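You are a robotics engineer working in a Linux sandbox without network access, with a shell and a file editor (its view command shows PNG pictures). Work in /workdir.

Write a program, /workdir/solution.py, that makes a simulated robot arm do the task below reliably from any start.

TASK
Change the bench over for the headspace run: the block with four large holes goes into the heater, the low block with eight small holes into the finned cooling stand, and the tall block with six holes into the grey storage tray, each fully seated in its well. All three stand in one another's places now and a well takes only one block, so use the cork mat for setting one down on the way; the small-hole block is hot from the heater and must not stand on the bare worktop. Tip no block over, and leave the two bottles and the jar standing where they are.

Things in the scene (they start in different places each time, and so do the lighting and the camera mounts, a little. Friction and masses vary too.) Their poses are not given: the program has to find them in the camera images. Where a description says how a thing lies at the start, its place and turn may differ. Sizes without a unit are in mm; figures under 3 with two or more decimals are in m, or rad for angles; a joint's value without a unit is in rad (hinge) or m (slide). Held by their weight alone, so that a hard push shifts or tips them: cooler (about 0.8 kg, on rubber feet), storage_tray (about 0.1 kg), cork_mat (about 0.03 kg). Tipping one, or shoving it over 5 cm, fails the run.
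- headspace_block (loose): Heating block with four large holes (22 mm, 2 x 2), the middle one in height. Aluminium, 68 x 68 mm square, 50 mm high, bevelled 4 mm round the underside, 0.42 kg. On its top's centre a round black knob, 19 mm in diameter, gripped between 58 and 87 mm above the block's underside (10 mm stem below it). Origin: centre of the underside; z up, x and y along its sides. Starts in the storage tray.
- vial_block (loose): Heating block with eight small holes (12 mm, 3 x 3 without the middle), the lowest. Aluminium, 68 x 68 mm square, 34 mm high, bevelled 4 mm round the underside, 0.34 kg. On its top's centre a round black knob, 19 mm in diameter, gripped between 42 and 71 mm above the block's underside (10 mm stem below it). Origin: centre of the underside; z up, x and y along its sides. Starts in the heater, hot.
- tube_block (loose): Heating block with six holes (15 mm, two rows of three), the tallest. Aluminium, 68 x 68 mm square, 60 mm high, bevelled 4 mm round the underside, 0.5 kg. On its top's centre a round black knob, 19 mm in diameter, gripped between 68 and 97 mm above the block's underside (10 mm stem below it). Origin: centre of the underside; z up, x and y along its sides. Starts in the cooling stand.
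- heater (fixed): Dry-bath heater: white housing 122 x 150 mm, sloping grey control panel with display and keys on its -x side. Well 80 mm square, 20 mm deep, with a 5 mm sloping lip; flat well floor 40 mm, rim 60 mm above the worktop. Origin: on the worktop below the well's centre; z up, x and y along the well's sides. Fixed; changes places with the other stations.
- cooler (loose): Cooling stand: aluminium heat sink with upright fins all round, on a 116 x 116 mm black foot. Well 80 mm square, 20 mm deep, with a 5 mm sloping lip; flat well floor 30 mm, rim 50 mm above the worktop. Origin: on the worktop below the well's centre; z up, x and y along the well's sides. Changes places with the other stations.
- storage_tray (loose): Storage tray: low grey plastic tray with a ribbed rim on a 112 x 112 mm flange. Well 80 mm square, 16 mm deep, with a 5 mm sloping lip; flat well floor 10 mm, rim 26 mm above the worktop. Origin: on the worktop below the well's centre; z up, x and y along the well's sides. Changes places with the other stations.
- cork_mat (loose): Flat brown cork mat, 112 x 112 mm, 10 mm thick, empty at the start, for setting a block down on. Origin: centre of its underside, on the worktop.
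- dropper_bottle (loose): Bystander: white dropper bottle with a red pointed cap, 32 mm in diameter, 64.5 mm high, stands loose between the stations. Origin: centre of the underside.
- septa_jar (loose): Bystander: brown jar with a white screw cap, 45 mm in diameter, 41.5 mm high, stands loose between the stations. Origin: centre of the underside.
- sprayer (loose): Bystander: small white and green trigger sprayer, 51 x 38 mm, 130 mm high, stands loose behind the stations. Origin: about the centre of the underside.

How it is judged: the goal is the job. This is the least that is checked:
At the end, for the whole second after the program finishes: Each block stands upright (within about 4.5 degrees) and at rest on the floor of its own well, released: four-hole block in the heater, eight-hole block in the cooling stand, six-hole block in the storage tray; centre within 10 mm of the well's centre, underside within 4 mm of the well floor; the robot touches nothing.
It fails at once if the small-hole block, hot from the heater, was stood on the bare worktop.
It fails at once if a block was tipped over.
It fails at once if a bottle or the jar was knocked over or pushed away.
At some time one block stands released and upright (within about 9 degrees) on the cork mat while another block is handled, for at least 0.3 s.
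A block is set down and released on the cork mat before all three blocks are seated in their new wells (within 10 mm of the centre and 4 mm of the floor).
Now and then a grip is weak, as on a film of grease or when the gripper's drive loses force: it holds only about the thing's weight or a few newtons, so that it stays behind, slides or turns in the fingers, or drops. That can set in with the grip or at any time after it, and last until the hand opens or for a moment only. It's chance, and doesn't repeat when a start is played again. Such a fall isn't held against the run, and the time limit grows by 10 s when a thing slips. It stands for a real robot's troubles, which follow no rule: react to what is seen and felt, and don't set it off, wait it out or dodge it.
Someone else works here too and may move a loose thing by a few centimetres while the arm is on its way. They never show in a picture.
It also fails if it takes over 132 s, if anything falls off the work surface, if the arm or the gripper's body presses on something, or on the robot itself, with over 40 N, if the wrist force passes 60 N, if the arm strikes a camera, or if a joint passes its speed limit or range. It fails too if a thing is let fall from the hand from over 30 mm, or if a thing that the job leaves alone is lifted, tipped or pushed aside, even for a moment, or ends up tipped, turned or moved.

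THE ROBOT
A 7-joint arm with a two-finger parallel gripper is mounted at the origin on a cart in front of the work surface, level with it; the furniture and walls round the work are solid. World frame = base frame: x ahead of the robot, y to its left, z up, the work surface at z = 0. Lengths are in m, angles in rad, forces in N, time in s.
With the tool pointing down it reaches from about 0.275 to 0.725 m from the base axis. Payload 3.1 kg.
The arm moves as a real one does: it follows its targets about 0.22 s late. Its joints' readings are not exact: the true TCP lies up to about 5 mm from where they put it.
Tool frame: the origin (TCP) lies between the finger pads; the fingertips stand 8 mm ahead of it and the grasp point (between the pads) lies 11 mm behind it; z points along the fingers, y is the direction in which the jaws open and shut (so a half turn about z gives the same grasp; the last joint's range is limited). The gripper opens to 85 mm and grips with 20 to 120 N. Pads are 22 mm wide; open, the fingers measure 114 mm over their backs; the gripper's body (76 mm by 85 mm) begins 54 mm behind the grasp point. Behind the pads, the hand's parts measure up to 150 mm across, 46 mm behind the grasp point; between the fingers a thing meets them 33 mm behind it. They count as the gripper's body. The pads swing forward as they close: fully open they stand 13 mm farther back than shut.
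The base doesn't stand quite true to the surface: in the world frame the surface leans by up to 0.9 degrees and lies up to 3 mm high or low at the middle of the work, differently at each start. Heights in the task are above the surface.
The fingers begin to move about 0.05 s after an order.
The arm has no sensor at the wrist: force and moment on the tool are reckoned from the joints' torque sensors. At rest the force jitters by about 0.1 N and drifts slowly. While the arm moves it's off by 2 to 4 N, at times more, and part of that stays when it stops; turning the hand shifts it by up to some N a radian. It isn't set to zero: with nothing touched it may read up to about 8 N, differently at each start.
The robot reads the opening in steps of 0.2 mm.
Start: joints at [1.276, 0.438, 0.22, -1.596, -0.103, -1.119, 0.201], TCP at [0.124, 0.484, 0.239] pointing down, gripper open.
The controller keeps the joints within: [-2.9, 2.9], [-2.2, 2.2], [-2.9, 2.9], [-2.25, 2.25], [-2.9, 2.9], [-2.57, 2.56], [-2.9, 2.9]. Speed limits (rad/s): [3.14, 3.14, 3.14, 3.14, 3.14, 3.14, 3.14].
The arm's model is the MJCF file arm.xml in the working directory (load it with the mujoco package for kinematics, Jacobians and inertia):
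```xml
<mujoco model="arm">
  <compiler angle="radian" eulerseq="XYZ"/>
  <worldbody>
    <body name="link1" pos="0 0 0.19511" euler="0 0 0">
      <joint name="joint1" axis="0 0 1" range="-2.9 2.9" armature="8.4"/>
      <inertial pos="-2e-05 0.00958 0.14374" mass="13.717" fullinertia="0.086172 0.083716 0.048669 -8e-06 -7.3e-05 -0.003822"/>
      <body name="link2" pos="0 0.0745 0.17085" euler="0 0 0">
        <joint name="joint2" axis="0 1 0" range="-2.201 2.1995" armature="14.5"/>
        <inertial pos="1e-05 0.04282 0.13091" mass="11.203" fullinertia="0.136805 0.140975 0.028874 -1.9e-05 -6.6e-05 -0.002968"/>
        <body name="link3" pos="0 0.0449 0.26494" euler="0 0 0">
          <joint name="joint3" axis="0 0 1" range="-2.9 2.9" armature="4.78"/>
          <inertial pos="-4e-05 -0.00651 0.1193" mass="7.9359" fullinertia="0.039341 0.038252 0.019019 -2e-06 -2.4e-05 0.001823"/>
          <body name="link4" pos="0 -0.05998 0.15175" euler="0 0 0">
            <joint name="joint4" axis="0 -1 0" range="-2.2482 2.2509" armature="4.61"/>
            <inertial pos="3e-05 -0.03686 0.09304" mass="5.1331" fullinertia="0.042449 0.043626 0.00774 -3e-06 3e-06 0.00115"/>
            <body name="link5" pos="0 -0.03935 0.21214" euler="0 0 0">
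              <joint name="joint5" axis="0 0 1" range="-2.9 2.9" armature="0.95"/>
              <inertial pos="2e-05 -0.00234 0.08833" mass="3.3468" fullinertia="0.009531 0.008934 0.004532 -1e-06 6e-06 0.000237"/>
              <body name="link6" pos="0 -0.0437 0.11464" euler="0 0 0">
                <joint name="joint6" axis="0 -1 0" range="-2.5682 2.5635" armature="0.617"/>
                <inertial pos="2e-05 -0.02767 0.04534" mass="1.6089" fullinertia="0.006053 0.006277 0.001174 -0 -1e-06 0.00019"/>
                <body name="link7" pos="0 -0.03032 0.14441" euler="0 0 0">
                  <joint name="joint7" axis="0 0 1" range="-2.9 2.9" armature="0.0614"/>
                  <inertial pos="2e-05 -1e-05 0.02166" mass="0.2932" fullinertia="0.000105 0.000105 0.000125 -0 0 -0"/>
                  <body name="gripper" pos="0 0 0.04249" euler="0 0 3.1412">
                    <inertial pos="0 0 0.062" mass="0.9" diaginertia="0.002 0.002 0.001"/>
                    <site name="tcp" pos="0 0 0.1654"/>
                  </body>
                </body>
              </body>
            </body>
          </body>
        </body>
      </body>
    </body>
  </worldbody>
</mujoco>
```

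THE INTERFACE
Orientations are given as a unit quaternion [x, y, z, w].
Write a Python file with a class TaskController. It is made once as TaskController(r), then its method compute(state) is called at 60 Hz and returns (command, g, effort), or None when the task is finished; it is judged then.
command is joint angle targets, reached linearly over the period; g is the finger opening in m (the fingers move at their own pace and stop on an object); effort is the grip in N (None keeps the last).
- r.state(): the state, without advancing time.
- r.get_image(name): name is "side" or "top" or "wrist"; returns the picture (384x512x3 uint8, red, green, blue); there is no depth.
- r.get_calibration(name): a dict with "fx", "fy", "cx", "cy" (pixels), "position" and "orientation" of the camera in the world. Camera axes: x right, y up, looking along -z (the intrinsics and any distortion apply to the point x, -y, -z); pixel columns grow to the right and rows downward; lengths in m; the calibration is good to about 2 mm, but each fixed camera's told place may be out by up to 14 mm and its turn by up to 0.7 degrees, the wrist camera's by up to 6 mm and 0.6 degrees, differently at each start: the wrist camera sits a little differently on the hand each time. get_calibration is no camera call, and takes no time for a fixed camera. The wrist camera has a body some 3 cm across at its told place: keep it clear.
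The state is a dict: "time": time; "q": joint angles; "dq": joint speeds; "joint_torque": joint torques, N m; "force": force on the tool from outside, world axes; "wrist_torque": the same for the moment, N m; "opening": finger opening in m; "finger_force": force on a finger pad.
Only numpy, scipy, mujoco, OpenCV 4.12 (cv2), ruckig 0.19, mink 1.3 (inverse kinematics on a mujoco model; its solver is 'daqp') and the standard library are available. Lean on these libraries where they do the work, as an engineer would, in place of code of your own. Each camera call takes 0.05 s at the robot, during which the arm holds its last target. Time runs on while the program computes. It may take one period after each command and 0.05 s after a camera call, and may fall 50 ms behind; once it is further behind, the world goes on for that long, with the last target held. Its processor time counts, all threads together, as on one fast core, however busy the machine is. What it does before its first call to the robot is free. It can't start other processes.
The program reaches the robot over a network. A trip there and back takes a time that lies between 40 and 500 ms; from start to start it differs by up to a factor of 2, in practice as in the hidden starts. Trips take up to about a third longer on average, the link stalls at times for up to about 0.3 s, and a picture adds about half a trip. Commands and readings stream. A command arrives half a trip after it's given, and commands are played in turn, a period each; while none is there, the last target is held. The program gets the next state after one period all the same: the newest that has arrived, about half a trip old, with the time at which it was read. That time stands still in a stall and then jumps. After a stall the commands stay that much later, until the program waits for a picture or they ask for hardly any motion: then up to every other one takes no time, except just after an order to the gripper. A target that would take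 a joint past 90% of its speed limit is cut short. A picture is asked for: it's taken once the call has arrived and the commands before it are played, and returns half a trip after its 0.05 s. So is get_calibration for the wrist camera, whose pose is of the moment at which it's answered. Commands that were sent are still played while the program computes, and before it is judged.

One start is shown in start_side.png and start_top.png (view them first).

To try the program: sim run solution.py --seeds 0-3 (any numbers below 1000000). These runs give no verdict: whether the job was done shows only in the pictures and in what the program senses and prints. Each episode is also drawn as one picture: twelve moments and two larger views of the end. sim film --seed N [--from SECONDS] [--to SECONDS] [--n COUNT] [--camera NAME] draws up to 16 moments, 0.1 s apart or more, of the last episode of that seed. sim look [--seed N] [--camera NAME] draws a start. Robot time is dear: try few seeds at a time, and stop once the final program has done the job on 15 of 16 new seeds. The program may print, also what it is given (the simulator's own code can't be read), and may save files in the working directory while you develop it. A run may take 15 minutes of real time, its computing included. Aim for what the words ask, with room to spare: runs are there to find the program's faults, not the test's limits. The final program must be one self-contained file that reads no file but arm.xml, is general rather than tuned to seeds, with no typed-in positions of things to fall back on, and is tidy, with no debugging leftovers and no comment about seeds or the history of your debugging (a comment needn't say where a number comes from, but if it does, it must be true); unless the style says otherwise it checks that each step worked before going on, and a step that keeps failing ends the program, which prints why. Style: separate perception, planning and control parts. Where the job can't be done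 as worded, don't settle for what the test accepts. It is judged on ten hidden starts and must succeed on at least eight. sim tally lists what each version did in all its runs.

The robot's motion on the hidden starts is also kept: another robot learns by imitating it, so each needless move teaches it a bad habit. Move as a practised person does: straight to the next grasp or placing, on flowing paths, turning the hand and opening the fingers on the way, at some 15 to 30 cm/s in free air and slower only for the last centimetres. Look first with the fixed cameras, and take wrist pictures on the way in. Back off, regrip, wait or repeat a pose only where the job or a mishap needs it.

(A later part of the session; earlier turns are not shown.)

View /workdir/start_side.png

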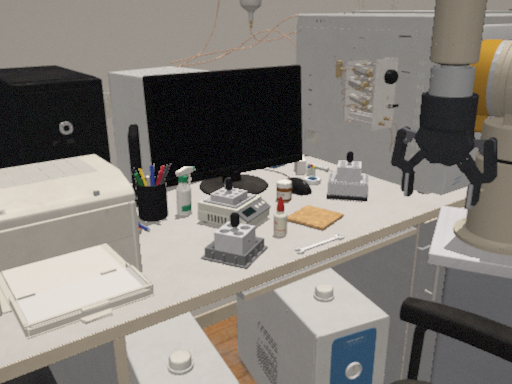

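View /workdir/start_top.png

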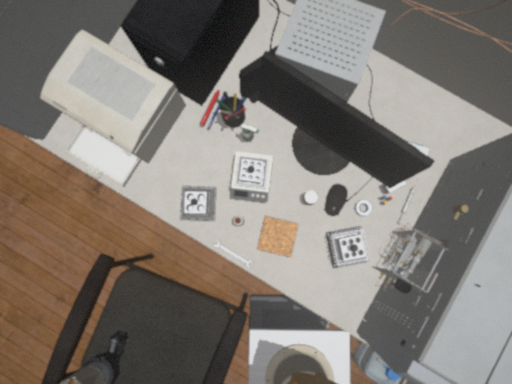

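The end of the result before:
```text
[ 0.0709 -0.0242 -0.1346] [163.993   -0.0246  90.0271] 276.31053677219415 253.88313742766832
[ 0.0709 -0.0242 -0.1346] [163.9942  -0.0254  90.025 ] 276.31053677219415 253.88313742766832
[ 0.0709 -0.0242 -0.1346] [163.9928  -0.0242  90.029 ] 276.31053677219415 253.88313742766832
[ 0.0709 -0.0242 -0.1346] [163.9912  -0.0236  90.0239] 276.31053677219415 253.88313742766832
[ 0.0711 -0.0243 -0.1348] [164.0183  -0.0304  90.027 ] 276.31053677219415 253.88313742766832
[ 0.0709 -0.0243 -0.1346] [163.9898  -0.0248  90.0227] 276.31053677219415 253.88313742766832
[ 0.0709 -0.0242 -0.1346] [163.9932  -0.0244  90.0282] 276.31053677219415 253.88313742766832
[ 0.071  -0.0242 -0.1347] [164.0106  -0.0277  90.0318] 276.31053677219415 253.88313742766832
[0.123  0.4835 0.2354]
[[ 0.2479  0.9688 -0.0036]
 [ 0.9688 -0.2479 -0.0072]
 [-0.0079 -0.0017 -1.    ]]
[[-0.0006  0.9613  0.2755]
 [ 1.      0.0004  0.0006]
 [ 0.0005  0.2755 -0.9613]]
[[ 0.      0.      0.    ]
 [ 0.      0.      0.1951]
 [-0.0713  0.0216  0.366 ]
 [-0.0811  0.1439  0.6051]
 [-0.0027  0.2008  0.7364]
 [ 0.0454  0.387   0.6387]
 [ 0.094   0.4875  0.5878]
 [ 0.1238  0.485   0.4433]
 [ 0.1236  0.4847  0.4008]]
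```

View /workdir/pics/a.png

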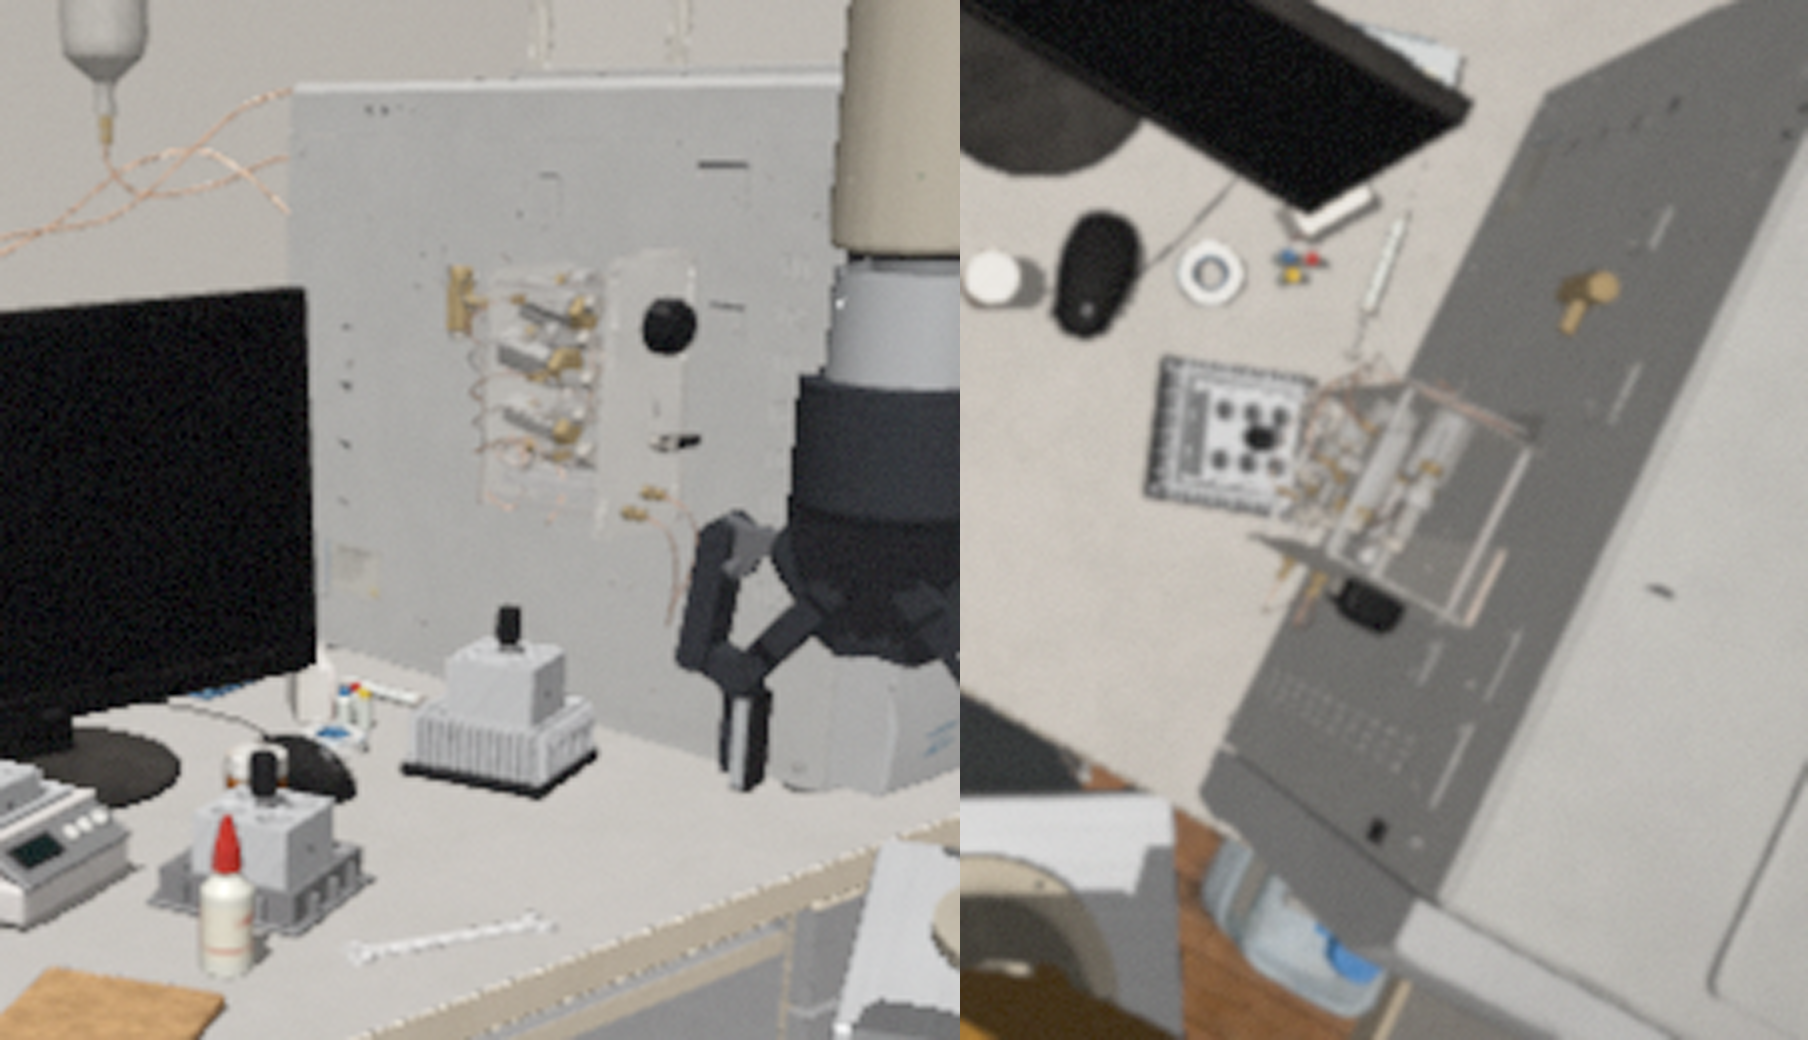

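```bash
cd /workdir; cat > dev/tri.py <<'E'
import pickle,cv2,numpy as np
from scipy.spatial.transform import Rotation as R
np.set_printoptions(precision=3,suppress=True)
d=pickle.load(open(f'data/start2.pkl','rb'))
def ray(c,u,v):
    r=R.from_quat(c['orientation']).apply([(u-c['cx'])/c['fx'],-(v-c['cy'])/c['fy'],-1]);return c['position'],r/np.linalg.norm(r)
def tri(a,b,n):
    rs=[ray(d['side_c'],230+a[0]/4,a[1]/4),ray(d['top_c'],300+(b[0]-960)/4,124+b[1]/4)]
    A=sum(np.eye(3)-np.outer(r,r) for o,r in rs);B=sum((np.eye(3)-np.outer(r,r))@o for o,r in rs)
    p=np.linalg.solve(A,B);print(n,p,[np.linalg.norm(np.cross(p-o,r)).round(4) for o,r in rs])
tri((597,535),(1250,537),'plate low outer')
tri((608,262),(1335,555),'plate top outer')
tri((695,250),(1465,622),'plate top inner')
tri((668,325),(1370,605),'black knob')
tri((510,610),(1263,438),'block knob')
tri((303,290),(1468,118),'monitor top right')
tri((315,665),(1310,210),'monitor low right')
tri((460,270),(1603,287),'brass')
tri((485,500),(1315,400),'copper low')
tri((490,275),(1410,383),'frame top far')
E
python dev/tri.py
```

```text
plate low outer [ 0.371 -0.19   0.171] [np.float64(0.0043), np.float64(0.0043)]
plate top outer [ 0.372 -0.196  0.362] [np.float64(0.0059), np.float64(0.0059)]
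plate top inner [ 0.328 -0.27   0.363] [np.float64(0.0034), np.float64(0.0034)]
black knob [ 0.336 -0.228  0.316] [np.float64(0.0044), np.float64(0.0044)]
block knob [ 0.44  -0.22   0.103] [np.float64(0.0038), np.float64(0.0038)]
monitor top right [ 0.637 -0.308  0.326] [np.float64(0.0022), np.float64(0.0022)]
monitor low right [ 0.621 -0.289  0.023] [np.float64(0.0019), np.float64(0.0019)]
brass [ 0.527 -0.38   0.335] [np.float64(0.004), np.float64(0.004)]
copper low [ 0.466 -0.239  0.181] [np.float64(0.0041), np.float64(0.0041)]
frame top far [ 0.471 -0.253  0.346] [np.float64(0.0036), np.float64(0.0036)]
```

```bash
cd /workdir; cat > dev/base.py <<'E'
import numpy as np, pickle, mujoco, mink, time
from scipy.spatial.transform import Rotation as R
DT=1/60
def hand(yaw,lean):
    return (R.from_euler('ZY',[yaw,lean])*R.from_euler('x',np.pi)).as_matrix()
class Kin:
    def __init__(s):
        s.m=mujoco.MjModel.from_xml_path('arm.xml'); s.c=mink.Configuration(s.m)
        s.t=mink.FrameTask('tcp','site',1.0,0.3); s.p=mink.PostureTask(s.m,[0,0,.004,0,0,0,0])
        s.lim=[mink.ConfigurationLimit(s.m)]
    def fk(s,q):
        s.c.update(q); return s.c.data.site_xpos[0].copy(), s.c.data.site_xmat[0].reshape(3,3).copy()
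    def ik(s,q,p,Rm,n=2):
        s.c.update(q); s.t.set_target(mink.SE3.from_rotation_and_translation(mink.SO3.from_matrix(Rm),p))
        t=q.copy(); t[2]*=.99; s.p.set_target(t)
        for i in range(n): s.c.integrate_inplace(mink.solve_ik(s.c,[s.t,s.p],1.,'daqp',1e-5,limits=s.lim),1.)
        return s.c.q.copy()
class Base:
    def __init__(s,r):
        s.k=Kin(); s.r=r; s.gen=s.run(); s.g=.085; s.e=60; s.log=[]; s.pics=[]; s.q=None
    def compute(s,st):
        s.st=st
        if s.q is None:
            s.q=st['q'].copy(); p,Rm=s.k.fk(s.q); s.x=np.r_[p,np.arctan2(Rm[1,0],Rm[0,0]),0]
        s.log.append((st,s.q.copy()))
        try: next(s.gen)
        except StopIteration:
            pickle.dump((s.log,s.pics),open('/workdir/data/probe.pkl','wb')); return None
        return s.q,s.g,s.e
    def go(s,x,v=.2,stop=None):
        x=np.array(x,float); x[3:]=np.radians(x[3:]); a=s.x.copy()
        T=max(.6,np.linalg.norm(x[:3]-a[:3])/v,np.abs(x[3:]-a[3:]).max()/.6); n=int(T*60)
        for i in range(1,n+1):
            u=i/n; s.x=a+(x-a)*u**3*(10-15*u+6*u*u); s.q=s.k.ik(s.q,s.x[:3],hand(*s.x[3:])); yield
            if stop and stop(): return
    def wait(s,t):
        for i in range(int(t*60)): yield
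    def snap(s,n='wrist',w=.4):
        yield from s.wait(w)
        a=s.r.state(); im=s.r.get_image(n); b=s.r.state(); s.pics.append(dict(n=n,im=im,a=a,b=b,c=s.r.get_calibration(n)))
E
cat dev/base.py > dev/p1.py; cat >> dev/p1.py <<'E'
class TaskController(Base):
    def run(s):
        s.g=.05
        for x in ([.53,.32,.2,60,0],[.70,.14,.19,60,0],[.52,.09,.17,60,0],[.49,-.08,.2,60,0],[.49,-.08,.3,60,0],[.46,-.05,.3,-30,0],[.49,-.08,.3,60,25],[.47,-.12,.17,60,25]):
            yield from s.go(x); yield from s.snap()
        yield from s.snap('side')
E
sim run dev/p1.py --seeds 2; cp data/probe.pkl data/p1.pkl
cat > dev/show.py <<'E'
import pickle,sys,cv2,numpy as np
log,pics=pickle.load(open(sys.argv[1],'rb'))
ims=[cv2.resize(p['im'][...,::-1],None,fx=2,fy=2,interpolation=cv2.INTER_CUBIC) for p in pics]
while len(ims)%4: ims.append(0*ims[0])
for k in range(len(ims)//4):
    a=ims[4*k:4*k+4]; cv2.imwrite(f'pics/m{k}.png',np.vstack([np.hstack(a[:2]),np.hstack(a[2:])]))
E
python dev/show.py data/p1.pkl
```

View /workdir/pics/m0.png

View /workdir/pics/m1.png

```text
seed 2: ran (18.04 s)
  peaks (forces smoothed over 0.04 s; joint_speed as a share of its limit): {'wrist_N': 1.76, 'joint_speed': 0.6}
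seed 2 drawn, picture: /workdir/pics/film_19_2.png
1 run
```

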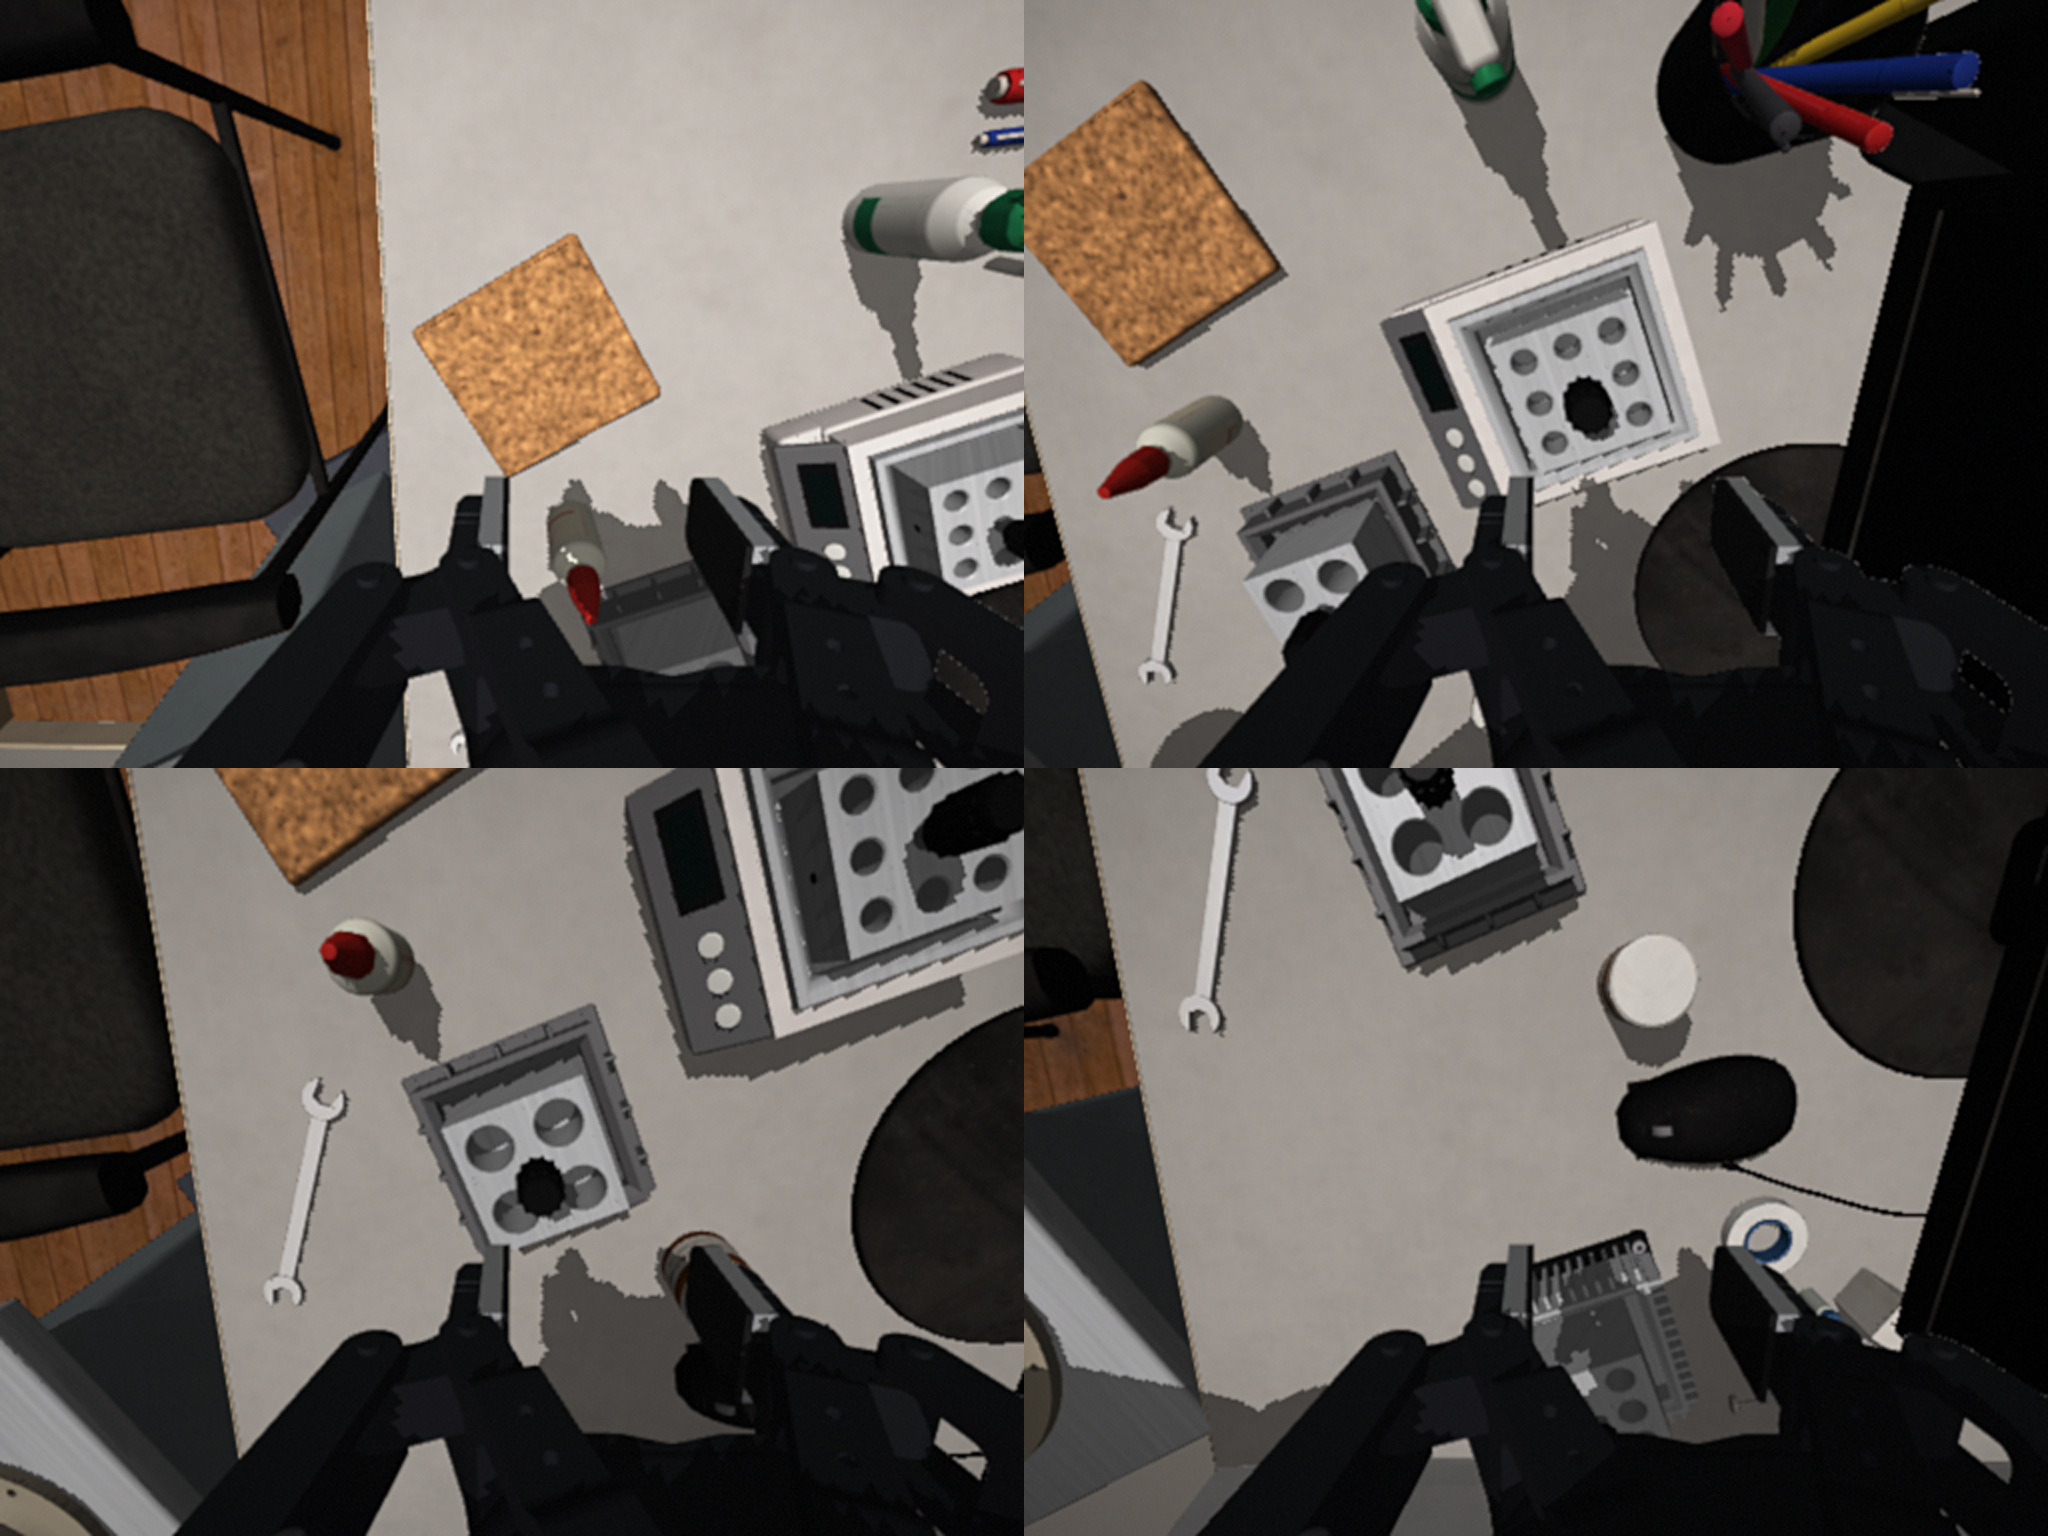

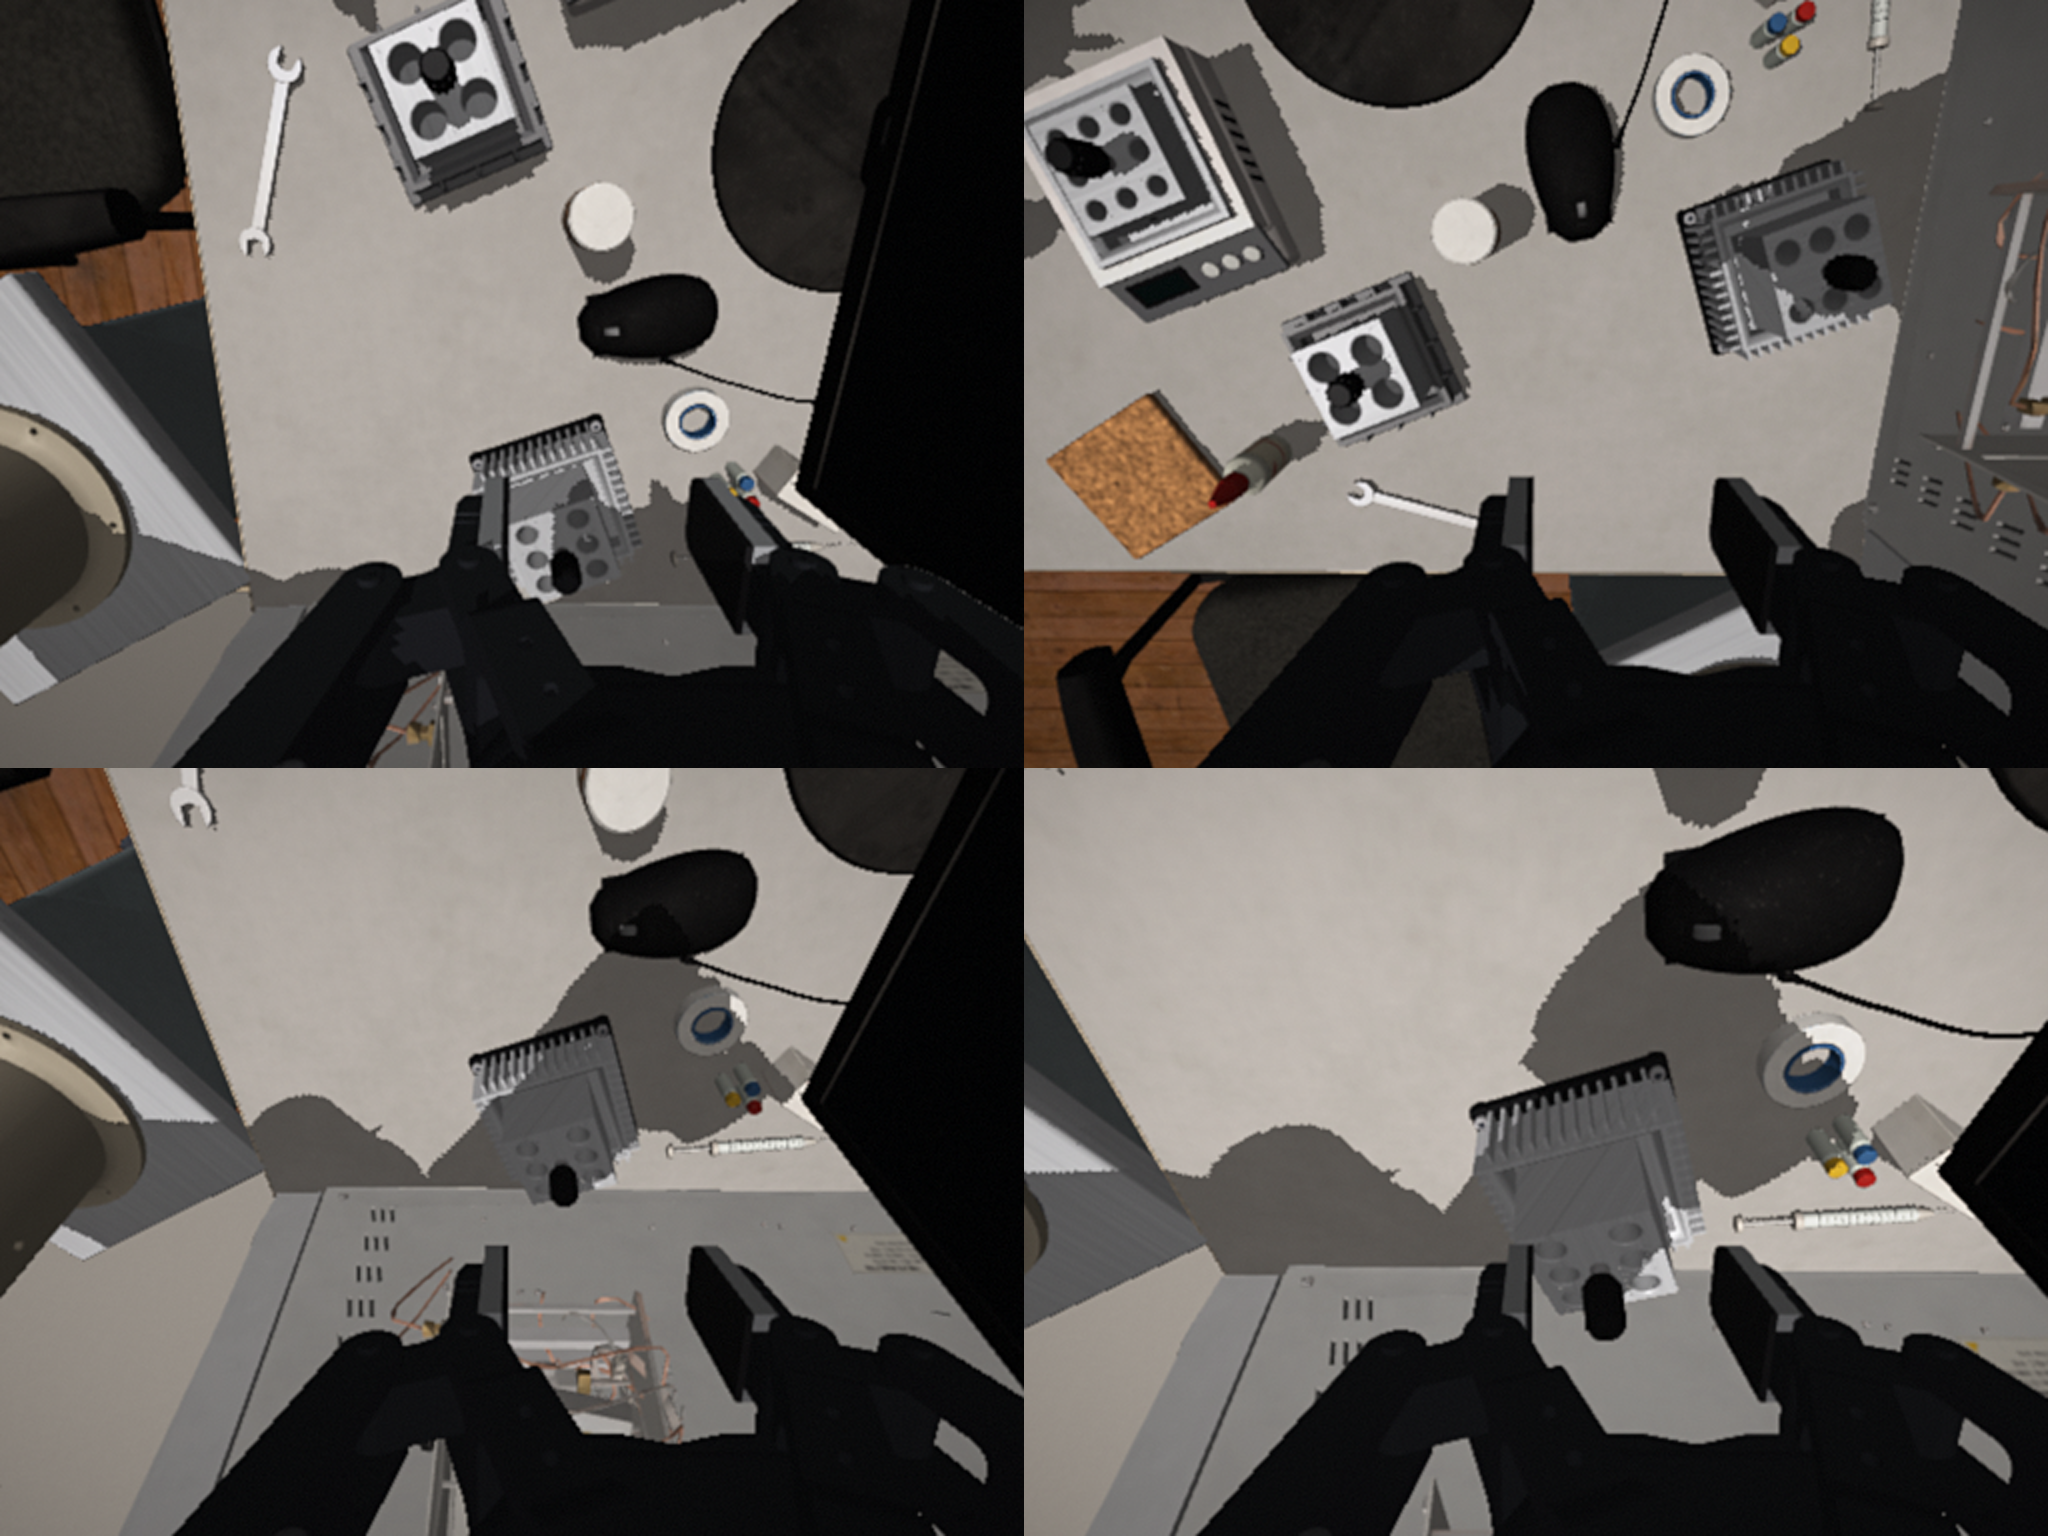

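```bash
cd /workdir; cat > dev/u.py <<'E'
import pickle,cv2,numpy as np
from scipy.spatial.transform import Rotation as R
np.set_printoptions(precision=4,suppress=True,linewidth=150)
def ray(c,u,v):
    r=R.from_quat(c['orientation']).apply([(u-c['cx'])/c['fx'],-(v-c['cy'])/c['fy'],-1]);return c['position'],r/np.linalg.norm(r)
def proj(c,P):
    p=(P-c['position'])@R.from_quat(c['orientation']).as_matrix()
    return np.stack([c['cx']+c['fx']*p[...,0]/-p[...,2],c['cy']+c['fy']*p[...,1]/p[...,2]],-1)
def tri(rs,n=''):
    A=sum(np.eye(3)-np.outer(r,r) for o,r in rs);B=sum((np.eye(3)-np.outer(r,r))@o for o,r in rs)
    p=np.linalg.solve(A,B);print(n,p,np.array([np.linalg.norm(np.cross(p-o,r)) for o,r in rs]));return p
def onz(c,u,v,z):
    o,r=ray(c,u,v);return o+r*(z-o[2])/r[2]
E
cat > dev/t2.py <<'E'
from u import *
log,P=pickle.load(open('data/p1.pkl','rb'))
def uv(i,u,v): return P[i]['c'],(u%1024)/2-.25,(v%768)/2-.25
r=lambda *a:ray(*uv(*a))
tri([r(4,567,583),r(5,1862,272),r(6,564,1193),r(7,1606,1322)],'tube knob')
tri([r(2,541,1193),r(4,435,63),r(5,1340,392)],'hs knob')
tri([r(1,1590,410),r(5,1061,153)],'vial knob')
tri([r(3,1639,1247),r(4,596,427),r(5,1690,218),r(6,603,1028),r(7,1658,1073)],'screw')
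tri([r(0,573,234),r(1,1143,80)],'mat')
for a in [(6,280,1192),(6,860,1194),(7,1230,1273),(7,2030,1277),(5,1960,0),(5,1862,530)]: print('wall',onz(*uv(*a),0))
for a in [(0,370,0),(0,392,500),(4,165,0),(4,248,590),(5,1030,572),(5,1780,575)]: print('edge',onz(*uv(*a),0))
t=np.array([l[0]['time'] for l in log]);F=np.array([l[0]['force'] for l in log]);
for p in P: print(p['a']['time'],p['b']['time'],p['b']['q'],p['b']['force'])
cv2.imwrite('pics/a.png',np.hstack([cv2.resize(P[8]['im'][0:260,230:470,::-1],None,fx=4,fy=4,interpolation=cv2.INTER_CUBIC),cv2.resize(P[6]['im'][124:384,170:400,::-1],None,fx=4,fy=4,interpolation=cv2.INTER_CUBIC)]))
E
python dev/t2.py
```

View /workdir/pics/a.png

View /workdir/pics/film_19_2.png

```text
tube knob [ 0.4261 -0.2141  0.1218] [0.0022 0.004  0.0022 0.0017]
hs knob [0.51   0.091  0.0952] [0.0014 0.0027 0.0013]
vial knob [0.6988 0.139  0.1068] [0.0003 0.0003]
screw [ 0.4884 -0.1675  0.0224] [0.0008 0.0022 0.0041 0.0034 0.0015]
mat [0.5769 0.3751 0.0094] [0.0026 0.0026]
wall [ 0.1386 -0.1846  0.    ]
wall [ 0.638  -0.4763  0.    ]
wall [ 0.1351 -0.1868  0.    ]
wall [ 0.6702 -0.5017  0.    ]
wall [ 0.5182 -0.3926  0.    ]
wall [ 0.1673 -0.1898  0.    ]
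edge [0.5394 0.5302 0.    ]
edge [0.3903 0.2821 0.    ]
edge [0.3762 0.2412 0.    ]
edge [ 0.1395 -0.1604  0.    ]
edge [0.5034 0.4769 0.    ]
edge [ 0.1611 -0.1091  0.    ]
2.5833 2.7 [ 0.5835  0.7873  0.0987 -1.1002 -0.0743 -1.2571 -0.3717] [-0.1776 -1.3317 -1.9237]
4.375 4.4917 [ 0.2477  1.1334  0.1274 -0.405  -0.1153 -1.6061 -0.7475] [ 2.4543  1.0939 -1.1489]
5.8667 5.9833 [ 0.2799  0.6506 -0.011  -1.4896  0.0073 -1.0023 -0.7797] [-0.354  -0.7101 -1.2067]
7.2917 7.4083 [-0.0364  0.5494 -0.0233 -1.5697  0.0129 -1.0219 -1.1099] [-0.8227  1.1505 -1.7506]
8.4417 8.5667 [-0.0468  0.4491 -0.0095 -1.403   0.0054 -1.2915 -1.1039] [-0.1313 -2.0126 -3.5267]
11.6333 11.75 [ 0.0516  0.3875 -0.0625 -1.5004  0.0239 -1.2546  0.5102] [-1.5433 -2.0645 -2.2121]
14.8083 14.925 [ 0.1554  0.6238  0.0339 -1.2756 -0.346  -1.5405 -0.7977] [ 0.2441  0.1032 -2.8939]
16.05 16.1667 [ 0.1048  0.7165  0.0047 -1.5519 -0.3837 -1.1672 -0.735 ] [ 0.6088 -0.6413 -1.2515]
16.6 16.7167 [ 0.103   0.7188  0.0045 -1.5534 -0.3839 -1.1657 -0.7343] [ 1.6744 -0.4844 -2.2606]
```

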